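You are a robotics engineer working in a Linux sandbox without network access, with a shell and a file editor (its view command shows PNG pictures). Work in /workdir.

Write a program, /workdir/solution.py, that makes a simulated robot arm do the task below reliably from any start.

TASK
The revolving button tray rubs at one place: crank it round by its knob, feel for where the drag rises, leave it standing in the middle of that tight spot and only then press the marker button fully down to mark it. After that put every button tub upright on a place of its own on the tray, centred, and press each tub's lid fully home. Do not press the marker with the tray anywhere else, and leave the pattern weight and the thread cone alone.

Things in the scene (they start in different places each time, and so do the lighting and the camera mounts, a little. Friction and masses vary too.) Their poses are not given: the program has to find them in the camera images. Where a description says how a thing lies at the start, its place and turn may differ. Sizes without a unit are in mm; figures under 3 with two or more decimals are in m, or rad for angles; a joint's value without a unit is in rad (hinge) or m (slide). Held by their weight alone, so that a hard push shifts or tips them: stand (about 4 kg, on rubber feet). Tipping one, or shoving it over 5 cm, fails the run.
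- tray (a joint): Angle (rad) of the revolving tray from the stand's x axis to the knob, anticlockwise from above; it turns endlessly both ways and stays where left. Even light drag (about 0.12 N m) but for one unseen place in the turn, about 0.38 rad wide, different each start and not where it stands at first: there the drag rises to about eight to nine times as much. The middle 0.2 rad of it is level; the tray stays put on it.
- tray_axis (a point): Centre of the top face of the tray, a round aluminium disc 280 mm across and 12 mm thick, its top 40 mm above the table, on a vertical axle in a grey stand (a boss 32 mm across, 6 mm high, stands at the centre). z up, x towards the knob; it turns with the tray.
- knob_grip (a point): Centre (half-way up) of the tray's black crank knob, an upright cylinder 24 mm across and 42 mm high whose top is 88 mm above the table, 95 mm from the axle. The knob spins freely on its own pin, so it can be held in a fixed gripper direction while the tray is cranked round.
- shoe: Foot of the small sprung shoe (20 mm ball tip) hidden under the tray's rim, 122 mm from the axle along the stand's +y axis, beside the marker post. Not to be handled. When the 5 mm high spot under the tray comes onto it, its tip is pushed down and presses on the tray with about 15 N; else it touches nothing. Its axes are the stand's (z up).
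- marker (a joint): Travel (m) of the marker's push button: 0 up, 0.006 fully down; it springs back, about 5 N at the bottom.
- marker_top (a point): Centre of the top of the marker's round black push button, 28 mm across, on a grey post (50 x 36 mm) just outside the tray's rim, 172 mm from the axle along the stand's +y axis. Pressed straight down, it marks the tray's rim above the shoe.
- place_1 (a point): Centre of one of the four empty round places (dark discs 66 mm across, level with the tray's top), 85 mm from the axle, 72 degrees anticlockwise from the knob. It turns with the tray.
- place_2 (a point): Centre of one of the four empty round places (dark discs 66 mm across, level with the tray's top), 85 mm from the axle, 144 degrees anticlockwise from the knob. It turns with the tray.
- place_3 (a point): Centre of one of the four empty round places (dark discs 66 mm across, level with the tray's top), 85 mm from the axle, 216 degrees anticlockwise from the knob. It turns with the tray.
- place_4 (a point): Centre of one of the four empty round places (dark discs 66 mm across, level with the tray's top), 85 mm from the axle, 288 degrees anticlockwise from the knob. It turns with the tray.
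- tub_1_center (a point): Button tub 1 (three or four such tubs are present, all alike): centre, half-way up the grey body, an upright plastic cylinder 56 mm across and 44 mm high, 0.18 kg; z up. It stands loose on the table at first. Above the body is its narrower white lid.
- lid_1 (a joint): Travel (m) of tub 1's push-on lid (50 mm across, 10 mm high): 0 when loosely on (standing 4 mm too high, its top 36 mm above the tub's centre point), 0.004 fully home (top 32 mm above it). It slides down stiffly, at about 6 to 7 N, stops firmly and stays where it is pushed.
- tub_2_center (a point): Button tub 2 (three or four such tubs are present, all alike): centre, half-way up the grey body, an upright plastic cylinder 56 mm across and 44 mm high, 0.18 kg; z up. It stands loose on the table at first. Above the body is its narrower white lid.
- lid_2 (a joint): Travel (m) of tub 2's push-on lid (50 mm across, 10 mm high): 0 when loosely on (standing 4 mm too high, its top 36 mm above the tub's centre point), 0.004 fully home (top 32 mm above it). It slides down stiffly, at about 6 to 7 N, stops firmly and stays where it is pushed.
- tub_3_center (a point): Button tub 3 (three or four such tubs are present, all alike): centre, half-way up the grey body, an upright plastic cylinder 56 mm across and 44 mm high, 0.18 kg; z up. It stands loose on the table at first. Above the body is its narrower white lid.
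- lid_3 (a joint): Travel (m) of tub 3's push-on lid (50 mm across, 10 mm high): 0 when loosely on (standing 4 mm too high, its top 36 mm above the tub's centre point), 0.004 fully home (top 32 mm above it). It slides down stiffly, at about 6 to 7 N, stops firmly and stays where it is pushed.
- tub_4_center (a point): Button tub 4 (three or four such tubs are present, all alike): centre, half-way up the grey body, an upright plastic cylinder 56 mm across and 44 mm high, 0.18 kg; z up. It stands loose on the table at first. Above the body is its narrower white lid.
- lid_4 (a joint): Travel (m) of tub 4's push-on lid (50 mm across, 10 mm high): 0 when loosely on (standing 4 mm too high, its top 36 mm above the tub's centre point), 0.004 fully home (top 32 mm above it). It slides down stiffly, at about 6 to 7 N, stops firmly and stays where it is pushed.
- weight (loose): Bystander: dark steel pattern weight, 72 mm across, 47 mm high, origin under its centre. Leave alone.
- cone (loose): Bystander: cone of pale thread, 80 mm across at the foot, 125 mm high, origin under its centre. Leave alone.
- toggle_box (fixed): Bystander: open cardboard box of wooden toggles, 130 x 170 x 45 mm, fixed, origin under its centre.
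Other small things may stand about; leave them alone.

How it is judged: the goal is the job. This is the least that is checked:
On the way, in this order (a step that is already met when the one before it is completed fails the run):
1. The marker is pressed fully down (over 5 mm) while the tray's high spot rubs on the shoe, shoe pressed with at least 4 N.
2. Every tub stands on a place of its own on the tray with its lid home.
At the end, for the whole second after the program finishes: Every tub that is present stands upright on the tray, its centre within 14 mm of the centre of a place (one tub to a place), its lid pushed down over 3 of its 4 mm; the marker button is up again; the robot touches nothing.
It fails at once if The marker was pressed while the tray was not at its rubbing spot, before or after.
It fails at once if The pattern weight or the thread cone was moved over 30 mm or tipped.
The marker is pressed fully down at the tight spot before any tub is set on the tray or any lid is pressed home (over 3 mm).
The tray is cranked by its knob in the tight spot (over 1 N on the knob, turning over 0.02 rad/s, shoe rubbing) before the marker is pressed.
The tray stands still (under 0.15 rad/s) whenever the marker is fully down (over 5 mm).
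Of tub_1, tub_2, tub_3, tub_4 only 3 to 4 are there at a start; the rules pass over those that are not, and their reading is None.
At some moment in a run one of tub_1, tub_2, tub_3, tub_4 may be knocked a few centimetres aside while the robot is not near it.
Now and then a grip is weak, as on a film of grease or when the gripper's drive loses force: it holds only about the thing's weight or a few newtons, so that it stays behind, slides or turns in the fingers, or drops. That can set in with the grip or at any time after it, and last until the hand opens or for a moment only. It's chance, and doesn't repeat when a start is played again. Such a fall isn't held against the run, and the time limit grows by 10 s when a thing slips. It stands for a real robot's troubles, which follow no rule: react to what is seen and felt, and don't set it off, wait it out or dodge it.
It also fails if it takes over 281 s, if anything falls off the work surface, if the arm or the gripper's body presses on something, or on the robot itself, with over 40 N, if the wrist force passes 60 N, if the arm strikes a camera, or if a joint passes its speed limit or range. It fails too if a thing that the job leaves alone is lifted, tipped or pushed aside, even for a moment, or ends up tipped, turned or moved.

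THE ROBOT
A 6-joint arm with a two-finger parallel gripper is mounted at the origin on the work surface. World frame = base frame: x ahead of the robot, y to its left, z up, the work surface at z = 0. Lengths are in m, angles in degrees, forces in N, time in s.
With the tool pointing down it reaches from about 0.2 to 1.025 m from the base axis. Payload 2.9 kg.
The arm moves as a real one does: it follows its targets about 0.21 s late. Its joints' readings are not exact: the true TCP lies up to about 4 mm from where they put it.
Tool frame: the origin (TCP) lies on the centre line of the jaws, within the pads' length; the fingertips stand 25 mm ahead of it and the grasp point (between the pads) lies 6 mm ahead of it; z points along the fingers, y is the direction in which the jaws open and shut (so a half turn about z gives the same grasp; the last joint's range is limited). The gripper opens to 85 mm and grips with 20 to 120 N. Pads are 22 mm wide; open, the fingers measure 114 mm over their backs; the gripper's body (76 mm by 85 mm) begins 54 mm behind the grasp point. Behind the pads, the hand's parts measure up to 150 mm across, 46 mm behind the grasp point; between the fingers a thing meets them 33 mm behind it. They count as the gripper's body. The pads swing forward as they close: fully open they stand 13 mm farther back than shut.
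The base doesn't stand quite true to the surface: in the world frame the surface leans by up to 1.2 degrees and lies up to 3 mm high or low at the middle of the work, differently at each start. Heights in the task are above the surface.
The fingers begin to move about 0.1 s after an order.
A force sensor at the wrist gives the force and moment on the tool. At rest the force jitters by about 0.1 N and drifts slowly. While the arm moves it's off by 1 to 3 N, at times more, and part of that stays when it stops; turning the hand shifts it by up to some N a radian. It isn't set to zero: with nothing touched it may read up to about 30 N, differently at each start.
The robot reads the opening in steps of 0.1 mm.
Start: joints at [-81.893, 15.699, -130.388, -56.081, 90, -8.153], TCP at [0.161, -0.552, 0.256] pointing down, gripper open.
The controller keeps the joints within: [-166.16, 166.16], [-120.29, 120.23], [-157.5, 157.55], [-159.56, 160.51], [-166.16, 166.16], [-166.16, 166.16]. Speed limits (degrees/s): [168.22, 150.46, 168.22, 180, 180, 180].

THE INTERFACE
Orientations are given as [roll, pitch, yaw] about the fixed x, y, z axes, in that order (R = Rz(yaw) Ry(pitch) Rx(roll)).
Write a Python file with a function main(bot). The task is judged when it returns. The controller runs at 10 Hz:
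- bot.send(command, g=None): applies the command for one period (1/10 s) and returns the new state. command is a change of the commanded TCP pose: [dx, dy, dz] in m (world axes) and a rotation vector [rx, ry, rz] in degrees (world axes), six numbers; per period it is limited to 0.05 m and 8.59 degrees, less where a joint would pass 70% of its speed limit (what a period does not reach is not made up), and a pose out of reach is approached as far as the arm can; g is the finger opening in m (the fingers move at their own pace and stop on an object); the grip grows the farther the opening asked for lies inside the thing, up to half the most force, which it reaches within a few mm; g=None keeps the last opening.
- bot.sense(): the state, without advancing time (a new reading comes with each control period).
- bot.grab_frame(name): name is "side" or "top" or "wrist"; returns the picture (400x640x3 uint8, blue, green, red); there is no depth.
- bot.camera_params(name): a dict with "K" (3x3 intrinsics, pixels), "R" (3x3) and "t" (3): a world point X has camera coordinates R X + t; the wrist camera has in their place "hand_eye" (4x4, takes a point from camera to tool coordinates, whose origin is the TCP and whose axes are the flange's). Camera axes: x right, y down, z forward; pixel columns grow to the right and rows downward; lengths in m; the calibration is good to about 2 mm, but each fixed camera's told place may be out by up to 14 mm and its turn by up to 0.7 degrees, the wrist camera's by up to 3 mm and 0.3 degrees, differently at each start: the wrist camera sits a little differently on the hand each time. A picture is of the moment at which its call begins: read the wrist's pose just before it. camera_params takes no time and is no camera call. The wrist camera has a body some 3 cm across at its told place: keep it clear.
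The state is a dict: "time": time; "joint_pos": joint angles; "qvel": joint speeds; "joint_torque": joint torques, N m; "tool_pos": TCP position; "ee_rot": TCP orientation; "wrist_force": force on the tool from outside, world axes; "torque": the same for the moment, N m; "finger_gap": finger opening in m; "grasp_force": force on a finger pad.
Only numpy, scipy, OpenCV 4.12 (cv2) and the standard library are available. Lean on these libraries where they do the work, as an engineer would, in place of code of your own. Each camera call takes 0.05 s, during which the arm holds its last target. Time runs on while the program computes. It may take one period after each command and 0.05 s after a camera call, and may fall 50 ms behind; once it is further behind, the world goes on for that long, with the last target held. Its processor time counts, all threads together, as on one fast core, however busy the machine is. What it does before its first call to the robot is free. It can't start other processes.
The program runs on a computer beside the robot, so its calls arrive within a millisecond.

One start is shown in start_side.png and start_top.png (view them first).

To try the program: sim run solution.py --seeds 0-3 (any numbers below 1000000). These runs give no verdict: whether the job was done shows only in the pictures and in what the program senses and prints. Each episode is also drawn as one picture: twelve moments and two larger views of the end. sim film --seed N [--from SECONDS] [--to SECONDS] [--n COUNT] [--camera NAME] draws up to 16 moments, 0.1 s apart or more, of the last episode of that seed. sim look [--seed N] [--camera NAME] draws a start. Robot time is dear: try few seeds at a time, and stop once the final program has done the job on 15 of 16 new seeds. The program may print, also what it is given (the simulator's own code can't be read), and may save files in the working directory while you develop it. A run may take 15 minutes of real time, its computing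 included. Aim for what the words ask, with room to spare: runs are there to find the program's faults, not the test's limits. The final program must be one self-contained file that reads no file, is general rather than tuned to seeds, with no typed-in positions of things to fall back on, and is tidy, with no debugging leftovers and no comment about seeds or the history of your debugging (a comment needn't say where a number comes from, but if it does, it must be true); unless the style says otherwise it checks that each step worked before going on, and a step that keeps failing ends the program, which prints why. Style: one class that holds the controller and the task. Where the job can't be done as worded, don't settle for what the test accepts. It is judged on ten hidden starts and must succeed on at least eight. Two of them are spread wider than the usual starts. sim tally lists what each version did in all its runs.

```bash
cd /workdir; ls -la; sim --help; sim run --help; sim film --help; sim look --help; nproc; python3 -V
```

View /workdir/start_side.png

View /workdir/start_top.png

```text
total 680
drwxr-xr-x  3 agent agent   4096 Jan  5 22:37 .
drwxr-xr-x 23 root  root    4096 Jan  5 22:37 ..
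drwxr-xr-x  2 agent agent   4096 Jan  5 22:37 pics
-rw-r--r--  1 agent agent 319421 Jan  1  1970 start_side.png
-rw-r--r--  1 agent agent 360637 Jan  1  1970 start_top.png
usage: sim [-h] {run,look,film,tally} ...

positional arguments:
  {run,look,film,tally}

options:
  -h, --help            show this help message and exit
usage: sim run [-h] [--seeds SEEDS] [--film] program

positional arguments:
  program

options:
  -h, --help     show this help message and exit
  --seeds SEEDS
  --film
usage: sim film [-h] [--seed SEED] [--from START] [--to STOP] [--n N]
                [--camera CAMERA]

options:
  -h, --help       show this help message and exit
  --seed SEED
  --from START
  --to STOP
  --n N
  --camera CAMERA
usage: sim look [-h] [--seed SEED] [--camera CAMERA]

options:
  -h, --help       show this help message and exit
  --seed SEED
  --camera CAMERA
4
Python 3.13.15
```

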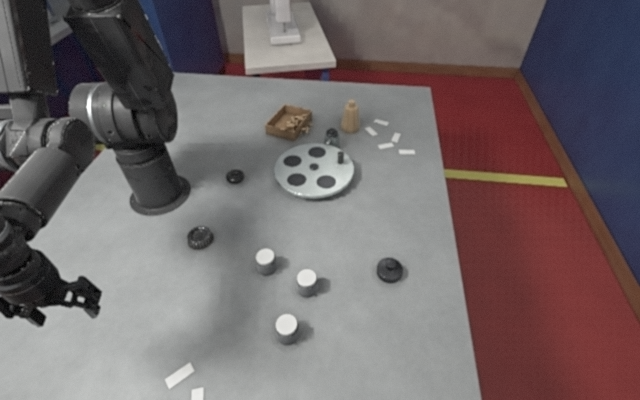

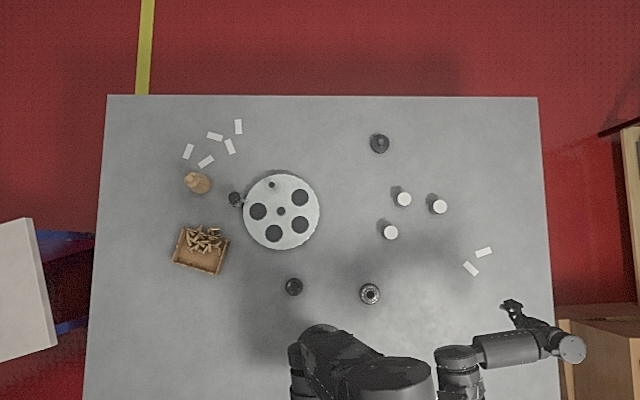

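```bash
cd /workdir; ls -la . pics; sim tally; for s in 1 2 3 4 5 6; do sim look --seed $s --camera top; done; sim look --seed 1 --camera wrist; ls pics
```

```text
.:
total 680
drwxr-xr-x  3 agent agent   4096 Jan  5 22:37 .
drwxr-xr-x 23 root  root    4096 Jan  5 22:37 ..
drwxr-xr-x  2 agent agent   4096 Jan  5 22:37 pics
-rw-r--r--  1 agent agent 319421 Jan  1  1970 start_side.png
-rw-r--r--  1 agent agent 360637 Jan  1  1970 start_top.png

pics:
total 8
drwxr-xr-x 2 agent agent 4096 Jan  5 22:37 .
drwxr-xr-x 3 agent agent 4096 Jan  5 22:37 ..
no runs yet
picture: /workdir/pics/look_1.png
picture: /workdir/pics/look_2.png
picture: /workdir/pics/look_3.png
picture: /workdir/pics/look_4.png
picture: /workdir/pics/look_5.png
picture: /workdir/pics/look_6.png
picture: /workdir/pics/look_7.png
look_1.png
look_2.png
look_3.png
look_4.png
look_5.png
look_6.png
look_7.png
```

```bash
cd /workdir; python3 -c "
import cv2,numpy as np
I=[cv2.imread(f'pics/look_{i}.png') for i in range(1,8)]
print([i.shape for i in I])
I.append(I[0]*0)
cv2.imwrite('m.png',np.vstack([np.hstack(I[i:i+2]) for i in (0,2,4,6)]))"
```

View /workdir/m.png

```text
[(400, 640, 3), (400, 640, 3), (400, 640, 3), (400, 640, 3), (400, 640, 3), (400, 640, 3), (400, 640, 3)]
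```

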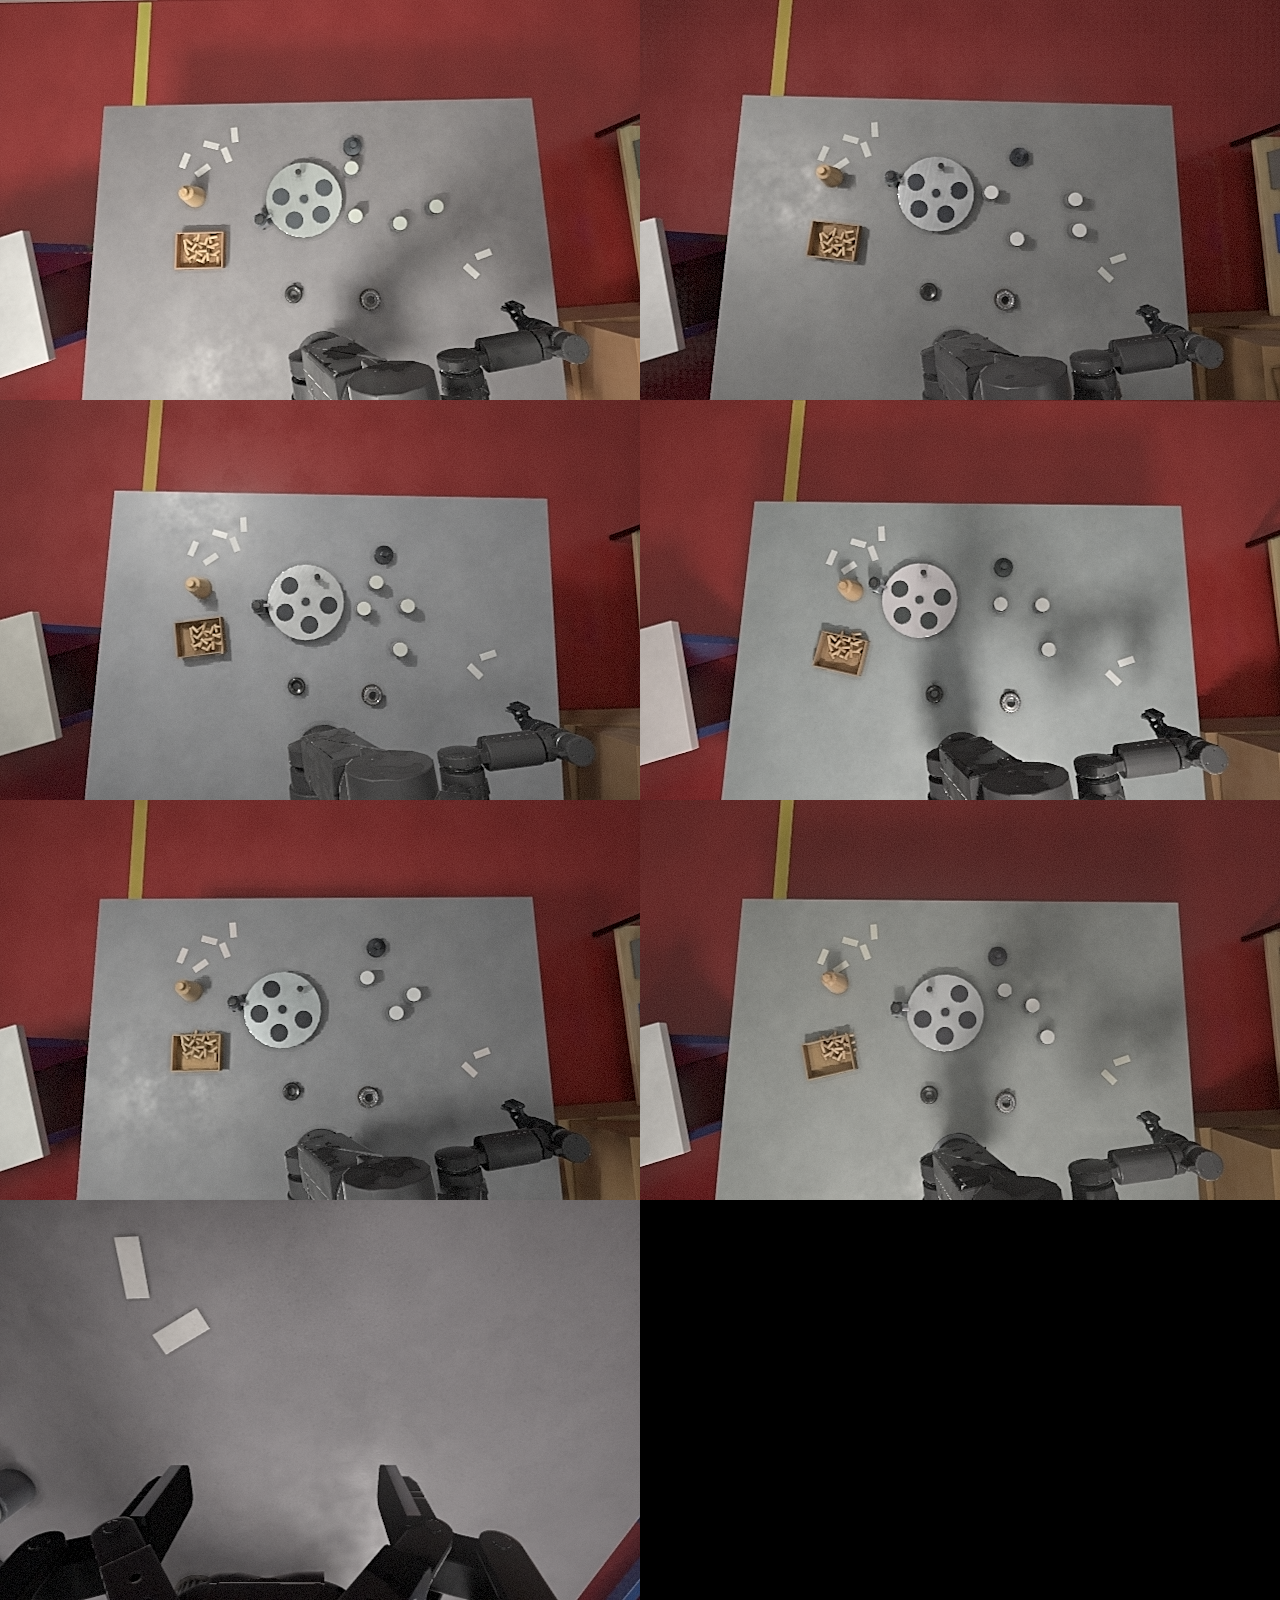

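```bash
cd /workdir; mkdir -p d; cat > probe.py <<'E'
import numpy as np, pickle
np.set_printoptions(precision=4,suppress=True)
def main(bot):
    print(bot.sense())
    for n in ("top","side","wrist"): print(n,bot.camera_params(n))
E
sim run probe.py --seeds 1
```

```text
seed 1: ran (1.3 s)
  peaks (forces smoothed over 0.04 s; joint_speed as a share of its limit): {'wrist_N': 0.01, 'joint_speed': 0.0}
  printed:
    {'time': 0.0, 'joint_pos': array([ -81.8935,   15.716 , -130.4162,  -56.0623,   90.0002,   -8.1531]), 'qvel': array([-0.0361,  0.0362, -0.1558, -0.0331,  0.1984,  0.1634]), 'joint_torque': array([  0.6599, -39.871 ,  20.1343,  -8.5735,   0.017 ,   0.0037]), 'tool_pos': array([ 0.1609, -0.5516,  0.2558]), 'ee_rot': array([-179.9899,    0.0691,  -73.7404]), 'wrist_force': array([ 1.1991, -7.6373, -3.4652]), 'torque': array([ 0.0235, -0.0025,  0.0212]), 'grasp_force': 0.0, 'finger_gap': 0.08544600000000001}
    top {'K': array([[357.3865,   0.    , 318.903 ],
           [  0.    , 357.3865, 197.277 ],
           [  0.    ,   0.    ,   1.    ]]), 'R': array([[-0.0198, -0.9998, -0.0079],
           [-0.991 ,  0.0207, -0.1324],
           [ 0.1326,  0.0052, -0.9912]]), 't': array([0.0358, 0.5676, 1.2755])}
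    side {'K': array([[363.573 ,   0.    , 323.2359],
           [  0.    , 363.573 , 192.9936],
           [  0.    ,   0.    ,   1.    ]]), 'R': array([[ 0.9939,  0.1023, -0.0404],
           [ 0.0436, -0.7041, -0.7088],
           [-0.1009,  0.7027, -0.7043]]), 't': array([-0.5677,  0.0337,  1.2479])}
    wrist {'K': array([[324.5632,   0.    , 310.0097],
           [  0.    , 324.5632, 198.6507],
           [  0.    ,   0.    ,   1.    ]]), 'hand_eye': array([[ 0.0013, -0.9475, -0.3196,  0.0817],
           [ 1.    ,  0.0011,  0.0007,  0.0101],
           [-0.0003, -0.3196,  0.9475, -0.1161],
           [ 0.    ,  0.    ,  0.    ,  1.    ]])}
1 run
```

```bash
cd /workdir; cat > probe.py <<'E'
import numpy as np, pickle, time
from scipy.spatial.transform import Rotation as Rot
np.set_printoptions(precision=4,suppress=True,linewidth=200)
def main(bot):
    out=[]
    def snap(n):
        s=bot.sense(); out.append((n,s,bot.camera_params(n),bot.grab_frame(n)))
    def go(p,yaw):
        for it in range(2):
            s=bot.sense(); d=np.array(p)-s['tool_pos']
            r=(Rot.from_euler('xyz',[180,0,yaw],degrees=True)*Rot.from_euler('xyz',s['ee_rot'],degrees=True).inv()).as_rotvec(degrees=True)
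            n=int(max(np.linalg.norm(d)/.025,np.linalg.norm(r)/5))+2
            u=np.diff((1-np.cos(np.linspace(0,np.pi,n+1)))/2)
            for k in u: bot.send(np.r_[d*k,r*k])
            for k in range(7):
                s=bot.send(np.zeros(6))
                if len(out)==2: print(it,k,(s['tool_pos']-p)*1e3,s['ee_rot'],s['wrist_force'])
        print(s['joint_pos'],s['wrist_force'])
    snap('top');snap('side')
    for p,y in [((.5,-.25,.33),0),((.5,.1,.33),0),((.5,.1,.33),90),((.5,.1,.33),0),((.5,.1,.33),-90),((.47,.25,.2),0),((.47,-.2,.17),0)]:
        go(p,y);snap('wrist')
    pickle.dump(out,open('d/p_%d.pk'%(abs(out[0][2]['t'][0])*1e6),'wb'))
E
sim run probe.py --seeds 1;sim run probe.py --seeds 4 | tail -9; sim run probe.py --seeds 6 | tail -9; ls -tr d
python3 -c "
import cv2,numpy as np,pickle,glob,os
R=[]
for f in sorted(glob.glob('d/p_*'),key=os.path.getmtime):
    o=pickle.load(open(f,'rb')); R.append(np.vstack([o[i][3] for i in (2,3,4,7,8)]))
cv2.imwrite('m.png',np.hstack(R))"
```

View /workdir/m.png

```text
seed 1: ran (26.15 s)
  peaks (forces smoothed over 0.04 s; joint_speed as a share of its limit): {'wrist_N': 0.94, 'joint_speed': 0.4}
  printed:
    0 0 [-5.7211 -3.2401  1.1206] [179.8534  -0.2135  -1.005 ] [ 2.3573 -6.1099 -4.0321]
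    0 1 [-2.5301 -1.5457  0.4238] [179.9357  -0.0928  -0.4266] [ 2.0212 -6.3991 -3.463 ]
    0 2 [-1.5519 -0.9477 -0.0456] [179.9845  -0.0227  -0.2106] [ 1.5202 -6.7416 -3.3242]
    0 3 [-1.0867 -0.8026  0.0955] [179.9843  -0.0231  -0.1261] [ 1.4492 -6.5522 -3.523 ]
    0 4 [-0.6811 -0.7692  0.3872] [179.9693  -0.0438  -0.0812] [ 1.334  -6.5963 -3.5934]
    0 5 [-0.4013 -0.6829  0.4807] [179.9653  -0.0502  -0.0499] [ 1.3618 -6.7017 -3.4159]
    0 6 [-0.2443 -0.5656  0.4409] [179.9684  -0.0456  -0.0283] [ 1.3136 -6.6194 -3.5066]
    1 0 [ 0.0976 -0.0953  0.2063] [179.986   -0.0203   0.0329] [ 1.2298 -6.6241 -3.419 ]
    1 1 [0.1854 0.0758 0.0682] [179.9958  -0.0066   0.0523] [ 1.5451 -6.5632 -3.5327]
    1 2 [0.2214 0.1384 0.0166] [179.9993  -0.0013   0.06  ] [ 1.2987 -6.8193 -3.455 ]
    1 3 [0.2317 0.1546 0.0186] [179.9994  -0.0011   0.0619] [ 1.4309 -6.6479 -3.3104]
    1 4 [0.2364 0.1517 0.0232] [179.9993  -0.0015   0.0618] [ 1.4286 -6.5587 -3.4893]
    1 5 [0.2367 0.147  0.0238] [179.9995  -0.0014   0.0615] [ 1.4285 -6.6263 -3.5552]
    1 6 [0.2378 0.1493 0.0254] [179.9992  -0.0016   0.0618] [ 1.4019 -6.6835 -3.4718]
    [ -34.9235    5.0702 -127.0356  -42.1076   90.0002  -34.9853] [ 1.4019 -6.6835 -3.4718]
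    [   2.1492   -0.9541 -133.4307  -42.4976   89.9791    2.1391] [ 1.3913 -6.6003 -3.4233]
    [   2.1306   -0.9538 -133.4308  -42.558    89.9792  -87.9095] [ 0.6436 -6.3045 -3.4056]
    [   2.0142   -0.9539 -133.5376  -42.6035   90.1566    2.1283] [ 1.6172 -6.8714 -3.2277]
    [   2.1838   -1.0612 -133.312   -42.4477   89.9166   92.1142] [ 1.1255 -7.6053 -3.3295]
    [  19.2248   21.3681 -139.8007  -70.9986   89.8412   19.1852] [ 1.606  -6.9007 -3.5218]
    [ -32.2619   26.0272 -144.0568  -80.0987   90.1595  -32.2358] [ 1.6692 -6.4418 -3.439 ]
seed 1 drawn, picture: /workdir/pics/film_2_1.png
1 run
    [ -34.9235    5.0706 -127.0358  -42.1087   90.0002  -34.9855] [-8.6669 -0.8787 -2.727 ]
    [   2.1496   -0.9531 -133.4304  -42.4971   89.9794    2.1395] [-8.7405 -0.9549 -2.7728]
    [   2.1289   -0.9534 -133.4303  -42.5579   89.9799  -87.9098] [-8.5593 -0.1762 -2.8258]
    [   2.013    -0.9536 -133.5393  -42.6445   90.1537    2.1279] [-8.6135 -0.9076 -2.3475]
    [   2.1854   -1.0616 -133.2746  -42.4435   89.9339   92.1141] [-9.2116 -0.6861 -2.8263]
    [  19.257    21.4467 -139.7644  -71.0102   89.8443   19.1851] [-9.0775 -0.9382 -2.349 ]
    [ -32.2627   26.0287 -144.073   -80.1081   90.0687  -32.2356] [-8.6634 -0.8757 -2.7708]
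seed 4 drawn, picture: /workdir/pics/film_3_4.png
1 run
    [ -34.9237    5.0703 -127.0357  -42.1089   90.0002  -34.9856] [-4.794  10.5387  1.1871]
    [   2.1499   -0.9536 -133.4311  -42.4985   89.9802    2.1395] [-5.0363 10.6597  1.148 ]
    [   2.1314   -0.9536 -133.4304  -42.5587   89.98    -87.9093] [-5.1275  9.3984  1.1925]
    [   2.0129   -0.9535 -133.5406  -42.6521   90.1525    2.1287] [-4.9594 10.4363  1.2019]
    [   2.1765   -1.0622 -133.2973  -42.4422   89.9282   92.1142] [-4.2852 10.6465  1.1322]
    [  19.2562   21.453  -139.7555  -70.9952   89.8346   19.1854] [-5.0222 10.5485  1.0989]
    [ -32.2626   26.0285 -144.0672  -80.1157   90.003   -32.2353] [-5.1825 10.5008  1.3078]
seed 6 drawn, picture: /workdir/pics/film_4_6.png
1 run
p_35812.pk
p_17615.pk
p_15500.pk
```

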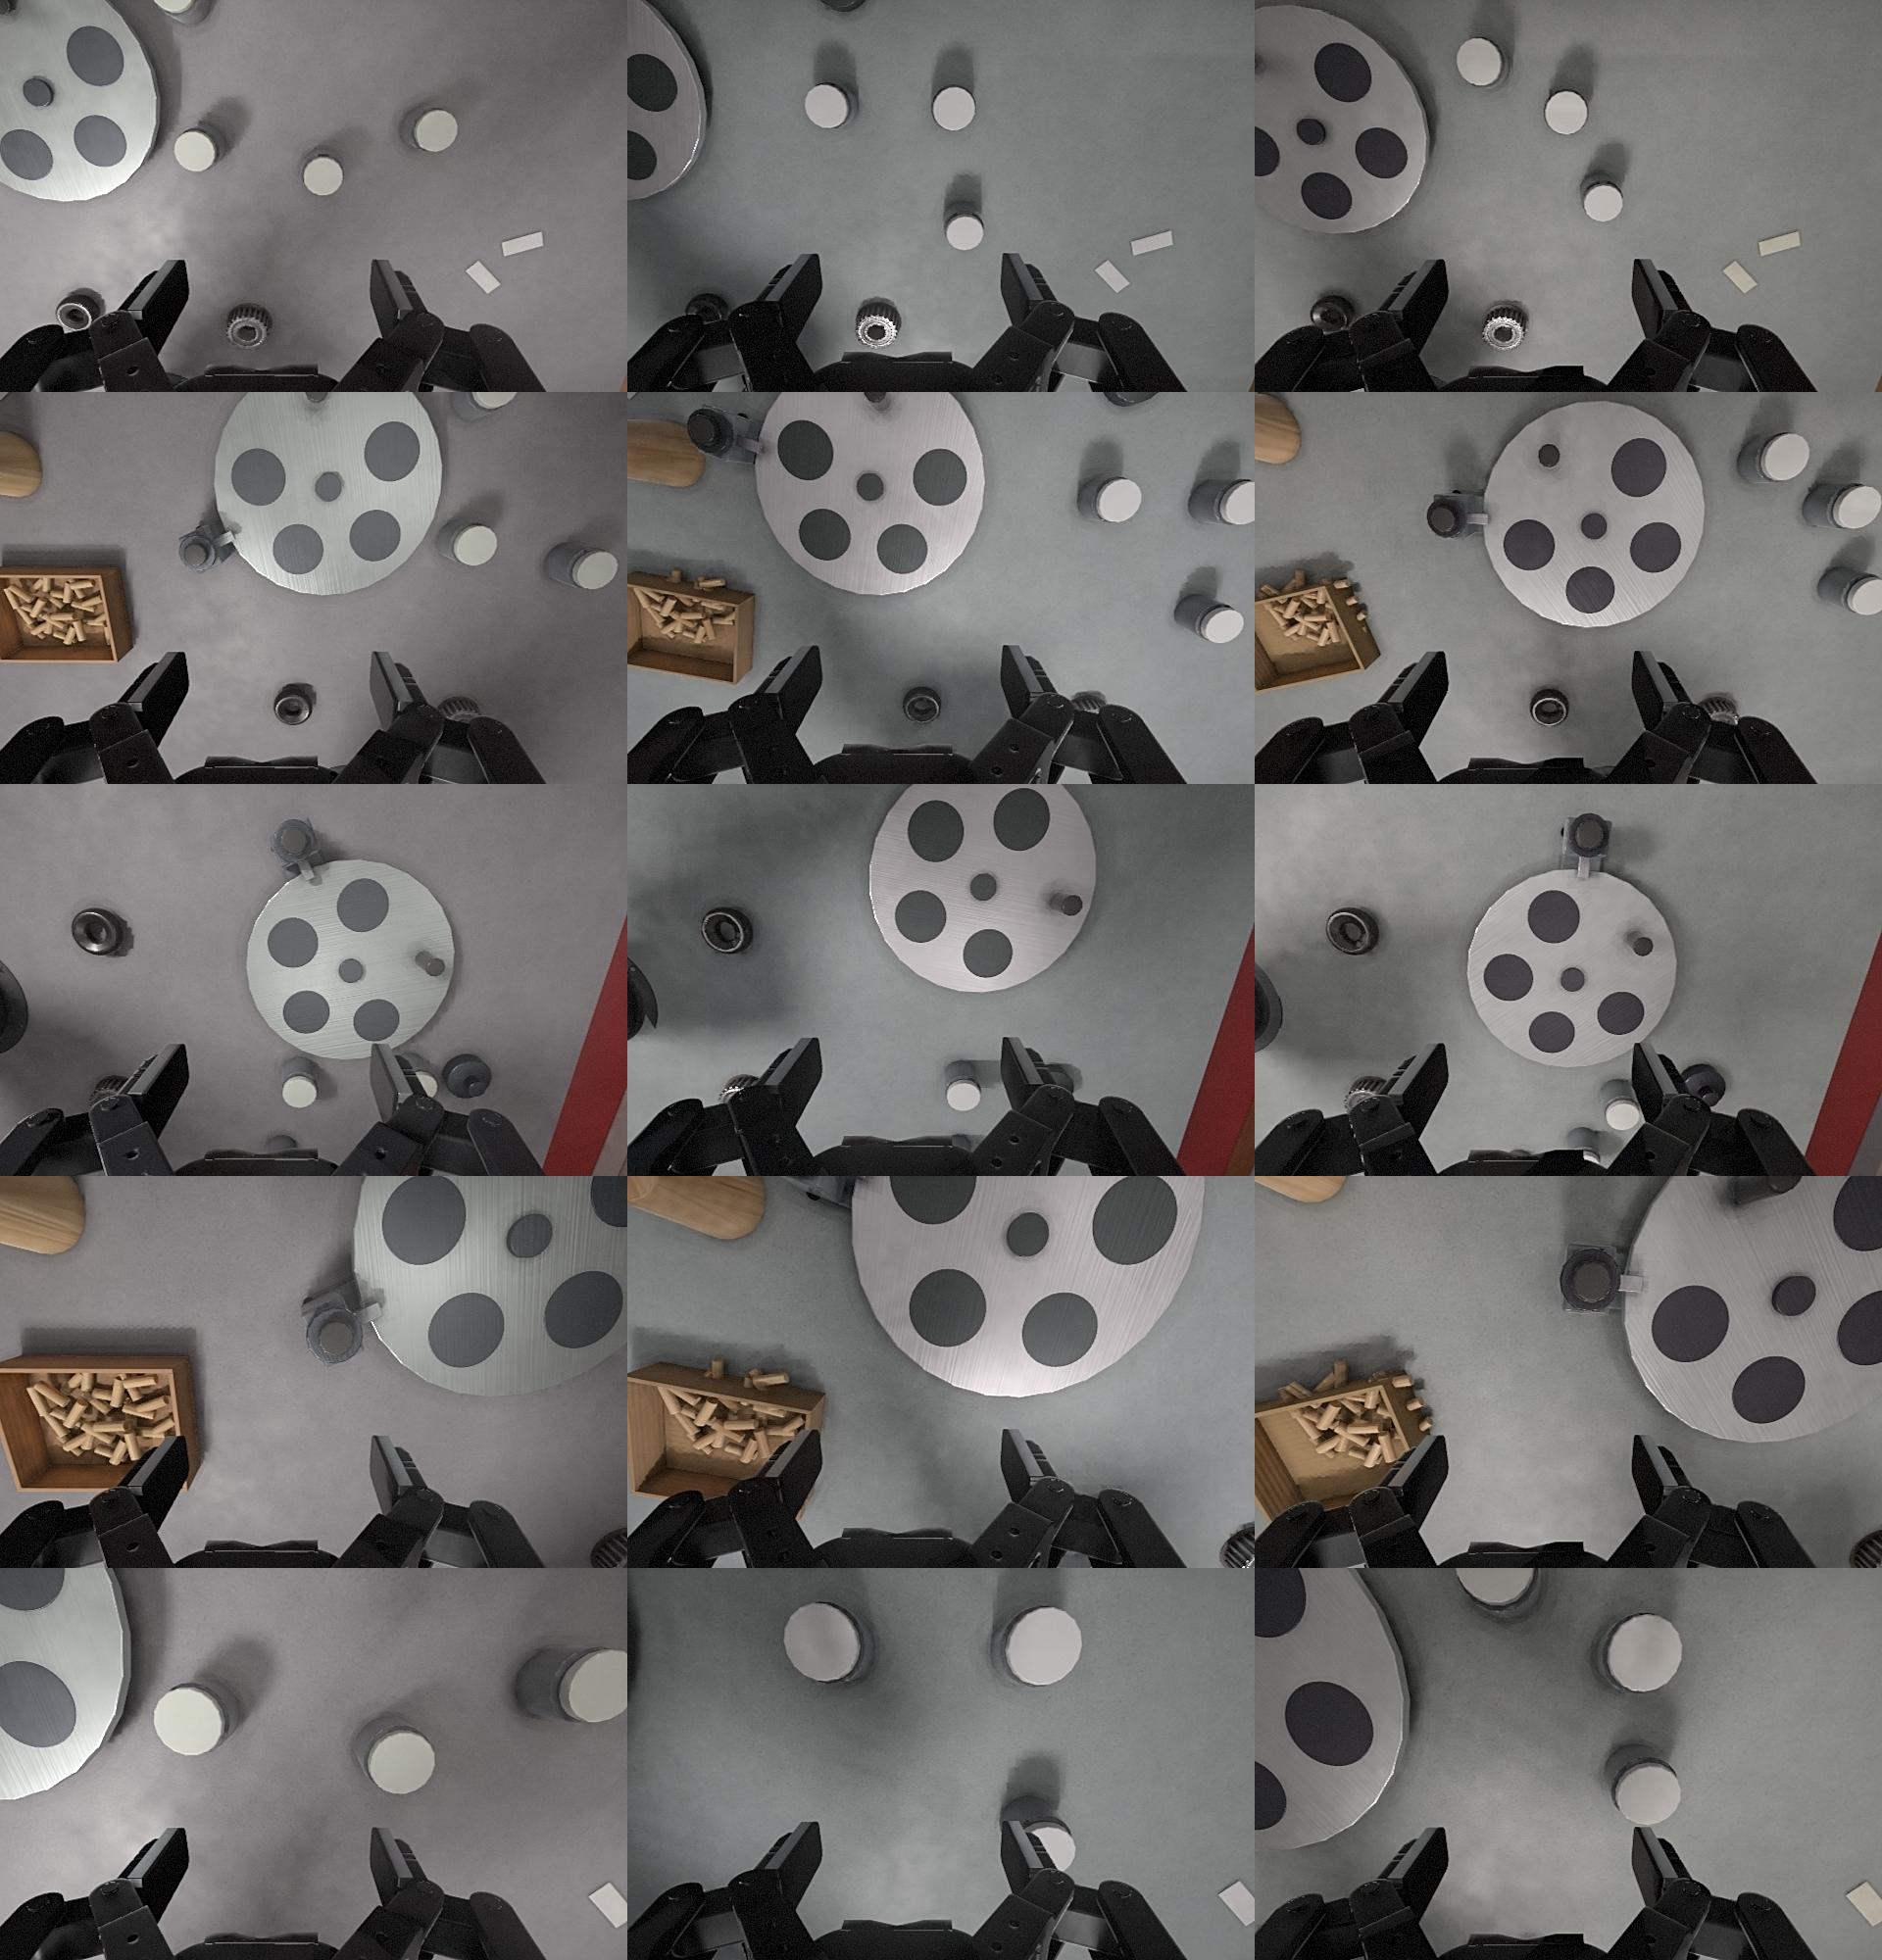

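```bash
cd /workdir; python3 -c "
import cv2,numpy as np,pickle,glob,os
F=[pickle.load(open(f,'rb')) for f in sorted(glob.glob('d/p_*'),key=os.path.getmtime)]
def c(s,i,x,y,h):
    im=F[s][i][3][max(y-h,0):max(y-h,0)+2*h,x-h:x+h]; return cv2.resize(((im/255)**.6*255).astype('u1'),(480,480),interpolation=cv2.INTER_CUBIC)
cv2.imwrite('m.png',np.vstack([np.hstack([c(0,7,345,155,60),c(2,7,348,106,60),c(1,3,100,40,45)]),np.hstack([c(0,3,208,160,40),c(2,3,203,125,40),c(2,1,325,160,60)])]))"
```

View /workdir/m.png

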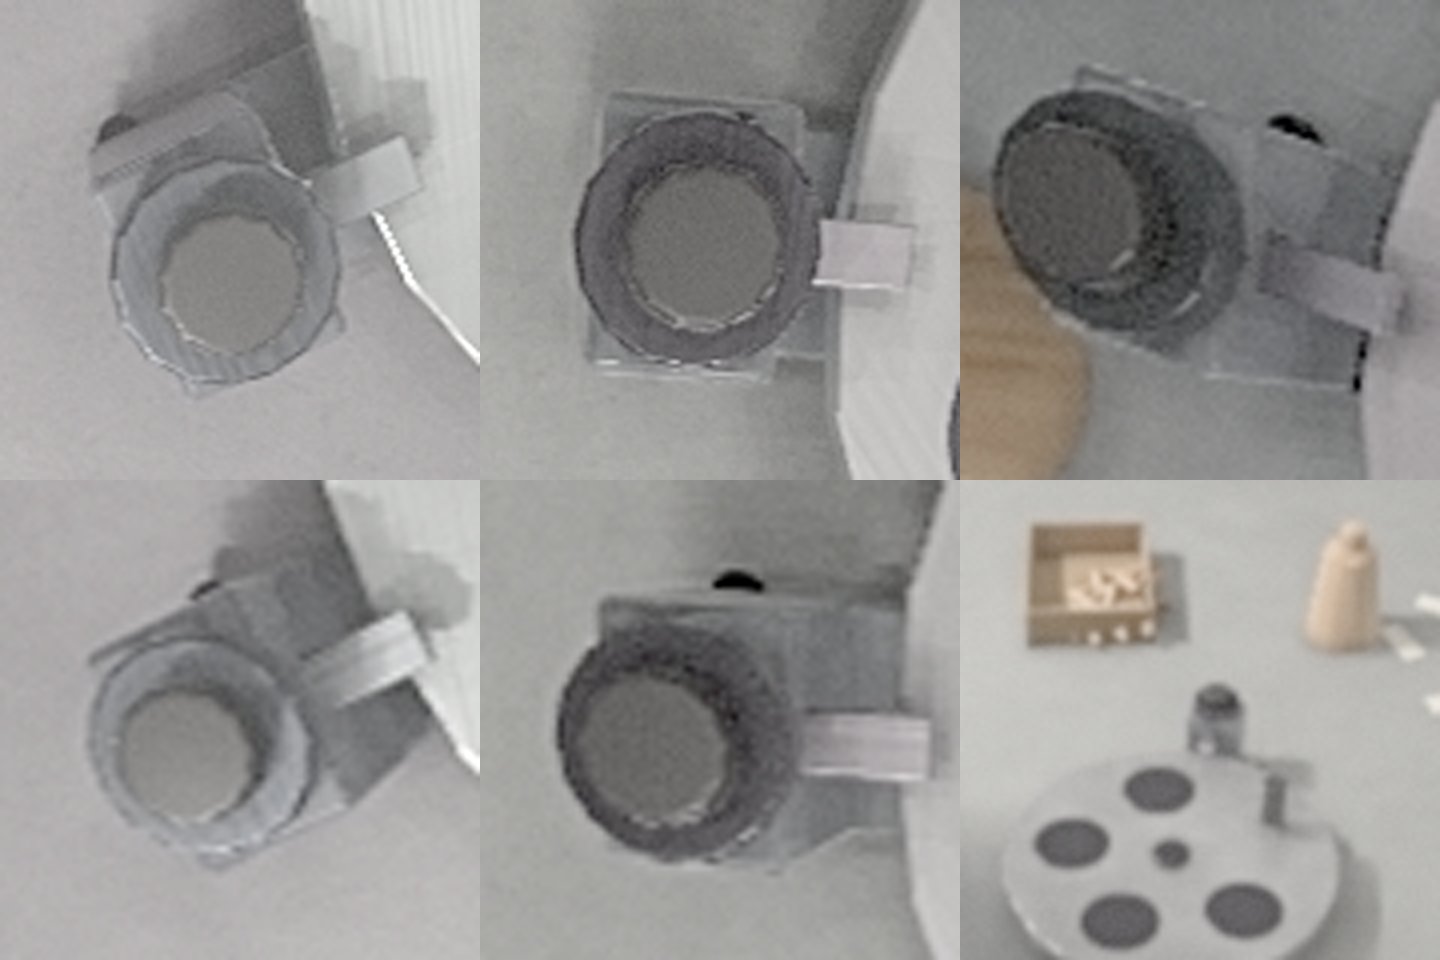

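```bash
cd /workdir; cat > vis.py <<'E'
import cv2,numpy as np,pickle,glob,os,time
from scipy.spatial.transform import Rotation as Rot
from scipy.optimize import least_squares
from scipy import ndimage
np.set_printoptions(precision=4,suppress=True,linewidth=200)
def T(R,p):
    M=np.eye(4);M[:3,:3]=R;M[:3,3]=p;return M
class V: pass
def mk(o):
    n,s,c,im=o;v=V();v.K=c['K'];v.im=im;v.g=np.log(cv2.cvtColor(im,cv2.COLOR_BGR2GRAY).astype('f4')+10)
    v.T=T(Rot.from_euler('xyz',s['ee_rot'],degrees=True).as_matrix(),s['tool_pos'])@c['hand_eye'] if n=='wrist' else np.linalg.inv(T(c['R'],c['t']))
    return v
def proj(v,X):
    c=(X-v.T[:3,3])@v.T[:3,:3]@v.K.T;return c[...,:2]/c[...,2:]
def samp(v,X,im=None):
    uv=proj(v,X);return ndimage.map_coordinates(v.g if im is None else im,[uv[...,1],uv[...,0]],order=1,cval=np.nan)
def u(a): a=np.asarray(a);return np.stack([np.cos(a),np.sin(a),0*a],-1)
def discmap(v,z,r,res,d):
    xs=np.arange(.15,.95,res);ys=np.arange(-.7,.7,res)
    G=np.stack(np.broadcast_arrays(xs[:,None],ys[None],z),-1);I=samp(v,G)
    sh=lambda o:np.roll(I,tuple(-np.round(o[:2]/res).astype(int)),(0,1))
    return G,np.nan_to_num(np.array([sh(e*(r-d))-sh(e*(r+d)) for e in u(np.arange(16)*np.pi/8)]))
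def edges(v,c,r,sgn,w):
    e=u(np.arange(48)*np.pi/24);rr=r+np.arange(-w,w,.00025)
    P=c+e[:,None]*rr[:,None];g=sgn*ndimage.gaussian_filter1d(np.exp(samp(v,P)),3,axis=1,order=1)
    ok=np.isfinite(g).all(1);k=np.nan_to_num(g).argmax(1)
    return proj(v,P[np.arange(48),k])[ok]
PA=np.radians([72,144,216,288])
for f in sorted(glob.glob('d/p_*'),key=os.path.getmtime):
    vs=[mk(o) for o in pickle.load(open(f,'rb'))]
    t0=time.time()
    G,C=discmap(vs[0],.04,.033,.003,.008);D=np.sort(-C,0)[3]
    best=(0,)
    for a in np.radians(np.arange(0,360,3)):
        S=np.min([np.roll(D,tuple(-np.round(e[:2]*.085/.003).astype(int)),(0,1)) for e in u(a+PA)],0)
        if S.max()>best[0]:best=(S.max(),G.reshape(-1,3)[S.argmax()],a)
    print('top',best,time.time()-t0)
    for i in (0,1,2):
      G,C=discmap(vs[i],.058,.025,.002,.005);D=np.sort(C,0)[2]
      pk=(D==ndimage.maximum_filter(D,21))&(D>.04);print(i,np.c_[G[pk][:,:2],D[pk]].round(3).tolist())
    W=vs[2:8];x=np.r_[best[1],best[2],np.zeros(10)]
    for w in (.02,.006,.004):
        dT=T(Rot.from_rotvec(x[9:12]).as_matrix(),x[6:9]);E=[]
        for v in W:
            T0=v.T;v.T=T0@dT
            E.append([edges(v,x[:3]+.085*e,.033,1,w) for e in u(x[3]+PA)]);v.T=T0
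        def res(x,k=1):
            dT=T(Rot.from_rotvec(x[9:12]).as_matrix(),x[6:9]);Ti=np.linalg.inv(T((Rot.from_rotvec([x[4],x[5],0])*Rot.from_rotvec([0,0,x[3]])).as_matrix(),x[:3]));o=[]
            for v,ee in zip(W,E):
                M=Ti@v.T@dT
                for uv,e in zip(ee,u(PA)):
                    d=np.c_[uv,np.ones(len(uv))]@np.linalg.inv(v.K).T;d[:,:2]*=1+x[13]*(d[:,:2]**2).sum(1,keepdims=True);d=d@M[:3,:3].T
                    P=M[:3,3]-d*M[2,3]/d[:,2:];o.append((np.linalg.norm(P-.085*e,axis=1)-.033-x[12])/.001)
            return np.r_[np.concatenate(o),x[6:9]/.002,x[9:12]/.003,x[4:6]/.015]
        r=least_squares(res,x,loss='soft_l1',x_scale=.001);x=r.x
    print(x,np.median(abs(r.fun)),r.fun.std())
    dT=T(Rot.from_rotvec(x[9:12]).as_matrix(),x[6:9])
    Rt=Rot.from_rotvec([x[4],x[5],0])
    for v in W:v.T=v.T@dT
    A=np.radians(np.arange(30,150,.25));Z=np.arange(.0,.07,.001);e=u(np.arange(24)*np.pi/12)
    Cc=x[:3]+Rt.apply((.172*u(A)[:,None]+Z[None,:,None]*[0,0,1]).reshape(-1,3)).reshape(len(A),-1,3)
    for rad in (.014,.022,.023,.024,.025,.026):
        S=sum(np.nan_to_num(np.minimum(abs(samp(v,Cc[:,:,None]+e*(rad-.0012))-samp(v,Cc[:,:,None]+e*(rad+.0012))),.15)).mean(-1) for v in W)
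        i,j=np.unravel_index(S.argmax(),S.shape);print(rad,np.degrees(A[i]),Z[j],S.max())
E
python3 vis.py
```

```text
top (np.float32(0.5830426), array([0.564, 0.08 , 0.04 ]), np.float64(0.15707963267948966)) 0.18997955322265625
0 [[0.342, 0.482, 0.044], [0.366, 0.444, 0.293], [0.374, 0.488, 0.182], [0.414, 0.414, 0.234], [0.468, -0.264, 0.597], [0.498, -0.106, 0.491], [0.526, -0.396, 0.59], [0.564, 0.482, 0.05], [0.588, 0.508, 0.123], [0.674, -0.096, 0.513], [0.752, -0.1, 0.055]]
1 [[0.39, 0.378, 0.213], [0.426, 0.428, 0.174], [0.442, 0.34, 0.226], [0.454, 0.368, 0.114], [0.48, -0.294, 0.374], [0.512, -0.134, 0.397], [0.54, -0.428, 0.4], [0.564, -0.156, 0.042], [0.59, 0.504, 0.051], [0.688, -0.13, 0.569], [0.744, 0.412, 0.077], [0.756, 0.264, 0.045], [0.834, 0.238, 0.04]]
2 [[0.18, -0.054, 0.07], [0.18, 0.122, 0.074], [0.198, 0.056, 0.06], [0.216, 0.006, 0.052], [0.232, -0.056, 0.049], [0.476, -0.288, 0.454], [0.51, -0.128, 0.341], [0.534, -0.416, 0.425]]
[ 0.5752  0.0597  0.0397  0.1876  0.0033  0.0166  0.0005 -0.0018 -0.0006  0.0007  0.004  -0.0067 -0.0001  0.0011] 0.15023403643594196 0.23716519961146773
0.014 116.25 0.045 0.57269216
0.022 116.00000000000001 0.037 0.6164905
0.023 115.75 0.033 0.623102
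0.024 115.49999999999999 0.032 0.5317286
0.025 115.25 0.02 0.48961133
0.026 115.75 0.023 0.47321272
top (np.float32(0.8974571), array([0.564, 0.167, 0.04 ]), np.float64(6.073745796940266)) 0.1672801971435547
0 [[0.338, 0.436, 0.064], [0.37, 0.422, 0.092], [0.382, 0.47, 0.062], [0.388, -0.296, 0.468], [0.418, 0.466, 0.098], [0.42, 0.396, 0.054], [0.546, -0.28, 0.542], [0.55, -0.128, 0.513], [0.582, 0.408, 0.078], [0.604, 0.44, 0.067], [0.68, -0.14, 0.061]]
1 [[0.376, 0.394, 0.17], [0.38, 0.43, 0.111], [0.392, -0.306, 0.191], [0.418, 0.442, 0.166], [0.554, -0.288, 0.376], [0.554, -0.134, 0.332], [0.586, 0.458, 0.048], [0.728, 0.432, 0.08], [0.822, 0.254, 0.043]]
2 [[0.18, -0.104, 0.055], [0.192, -0.494, 0.05], [0.21, -0.148, 0.058], [0.212, 0.12, 0.116], [0.236, -0.178, 0.09], [0.264, 0.066, 0.053], [0.4, -0.304, 0.337], [0.56, -0.14, 0.389], [0.562, -0.286, 0.377]]
[ 0.5734  0.1649  0.04    6.1032  0.0005  0.0137 -0.0016 -0.0004 -0.0003  0.0003  0.0039 -0.0053 -0.0002  0.0002] 0.1428911397107824 0.2259067877494677
0.014 71.0 0.045 0.42047718
0.022 71.0 0.035 0.40399092
0.023 71.75 0.028 0.42381078
0.024 71.0 0.029 0.4292208
0.025 71.25 0.03 0.4121217
0.026 71.0 0.029 0.3427344
top (np.float32(0.7838769), array([0.525, 0.044, 0.04 ]), np.float64(0.6283185307179586)) 0.1793382167816162
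0 [[0.372, 0.424, 0.174], [0.442, -0.322, 0.375], [0.556, -0.27, 0.452], [0.608, -0.17, 0.476], [0.608, 0.44, 0.075], [0.636, 0.468, 0.094], [0.728, -0.142, 0.068]]
1 [[0.17, -0.416, 0.056], [0.392, 0.402, 0.121], [0.426, 0.458, 0.09], [0.448, -0.304, 0.308], [0.562, -0.254, 0.386], [0.618, -0.154, 0.397], [0.632, 0.528, 0.04], [0.634, 0.404, 0.046], [0.742, 0.45, 0.115]]
2 [[0.182, -0.42, 0.054], [0.186, 0.034, 0.082], [0.208, -0.012, 0.091], [0.242, 0.04, 0.052], [0.258, 0.074, 0.272], [0.444, -0.318, 0.324], [0.558, -0.27, 0.386], [0.606, -0.172, 0.428]]
[ 0.5287  0.0477  0.0447  0.6162  0.0064  0.0153 -0.0024 -0.0006 -0.0003  0.001   0.0041 -0.0065 -0.0002  0.0003] 0.1489253582650199 0.2414535564397722
0.014 86.25 0.044 0.6969279
0.022 86.25 0.034 0.7186778
0.023 86.5 0.029 0.6633901
0.024 86.75 0.025 0.61667633
0.025 86.25 0.023 0.59119874
0.026 86.0 0.022 0.5308952
```

```bash
cd /workdir; python3 - <<'E'
s=open('vis.py').read()
s=s.replace("    return v\n","    if n=='wrist': v.s=s;v.he=c['hand_eye']\n    return v\ndef cor(v,x):\n    s=v.s;L=Rot.from_rotvec(Rot.from_euler('z',s['joint_pos'][0],degrees=True).apply([x[14],x[15],0]))\n    return T((L*Rot.from_euler('xyz',s['ee_rot'],degrees=True)).as_matrix(),s['tool_pos'])@v.he@T(Rot.from_rotvec(x[9:12]).as_matrix(),x[6:9])\n",1)
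s=s.replace("np.zeros(10)","np.zeros(12)").replace("v.T=T0@dT","v.T=cor(v,x)").replace("Ti@v.T@dT","Ti@cor(v,x)").replace("v.T=v.T@dT","v.T=cor(v,x)").replace("x[4:6]/.015]","x[4:6]/.015,x[14:]/.01]").replace("(.014,.022,.023,.024,.025,.026)","(.014,.0225)").replace("for i in (0,1,2)","for i in ()")
s+='''
    for i in (2,8):
      v=vs[i];v.T=cor(v,x);G,C=discmap(v,.058,.025,.002,.005);D=np.sort(C,0)[2]
      for c in G[(D==ndimage.maximum_filter(D,21))&(D>.15)]:
        uv=edges(v,c,.025,-1,.005)
        def rs(c):
            d=np.c_[uv,np.ones(len(uv))]@np.linalg.inv(v.K).T@v.T[:3,:3].T
            return (np.linalg.norm(v.T[:3,3]+d*(c[2]-v.T[2,3])/d[:,2:]-c,axis=1)-.025)/.0005
        r=least_squares(rs,c,loss='cauchy',x_scale=.001);print(i,r.x,r.fun.std())
'''
open('vis2.py','w').write(s)
E
python3 vis2.py
```

```text
top (np.float32(0.5830426), array([0.564, 0.08 , 0.04 ]), np.float64(0.15707963267948966)) 0.17995524406433105
[ 0.5744  0.0581  0.0397  0.1853 -0.0012  0.0199  0.0014 -0.0015 -0.0005  0.0015  0.0018 -0.0052 -0.0001  0.0001 -0.0048  0.0025] 0.14018024078887337 0.2311370385488462
0.014 116.74999999999999 0.048 0.57683206
0.0225 116.00000000000001 0.033 0.62246525
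2 [0.2197 0.1199 0.0675] 6.283578881048854
2 [ 0.4748 -0.2872  0.0517] 0.5043108053476203
2 [ 0.5063 -0.1262  0.0523] 1.4416144349095479
2 [ 0.5341 -0.4227  0.0556] 1.3653333960748961
8 [ 0.4755 -0.2873  0.0545] 1.3568903185382957
8 [ 0.506  -0.1254  0.0522] 0.40985887159100987
top (np.float32(0.8974571), array([0.564, 0.167, 0.04 ]), np.float64(6.073745796940266)) 0.1599724292755127
[ 0.5731  0.1635  0.0395  6.1013 -0.0032  0.0156 -0.0006 -0.0002 -0.0002  0.0009  0.0012 -0.0041 -0.0002 -0.0009 -0.0042  0.0017] 0.13434633530988838 0.21577948906262098
0.014 71.0 0.046 0.41484293
0.0225 71.25 0.029 0.41771507
2 [ 0.3927 -0.307   0.0505] 0.49877850222416964
2 [ 0.5591 -0.1344  0.052 ] 0.8631524969754464
2 [ 0.5576 -0.2871  0.0519] 0.39609180074371947
8 [ 0.3165 -0.0178  0.0629] 5.361837504492374
8 [ 0.3823 -0.3181  0.0344] 5.227874166063928
8 [ 0.5578 -0.2873  0.0546] 0.7302054961060231
8 [ 0.5597 -0.1353  0.0545] 0.663366806660992
top (np.float32(0.7838769), array([0.525, 0.044, 0.04 ]), np.float64(0.6283185307179586)) 0.14006447792053223
[ 0.5281  0.046   0.0448  0.6138  0.0018  0.0175 -0.0014 -0.0006 -0.0002  0.0012  0.0015 -0.005  -0.0002 -0.0003 -0.0055  0.0021] 0.13199044006642274 0.2264503904893011
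0.014 86.25 0.046 0.69572073
0.0225 86.25 0.036000000000000004 0.7158762
2 [0.2732 0.0594 0.0773] 4.051367437255931
2 [ 0.4387 -0.3188  0.0553] 1.3917866144603301
2 [ 0.5532 -0.2684  0.0527] 0.4880100468922634
2 [ 0.6085 -0.1687  0.0536] 0.5855913348355994
8 [ 0.4479 -0.2813  0.0575] 1.5769492712672675
8 [ 0.5535 -0.2686  0.0556] 0.5774351425841036
```

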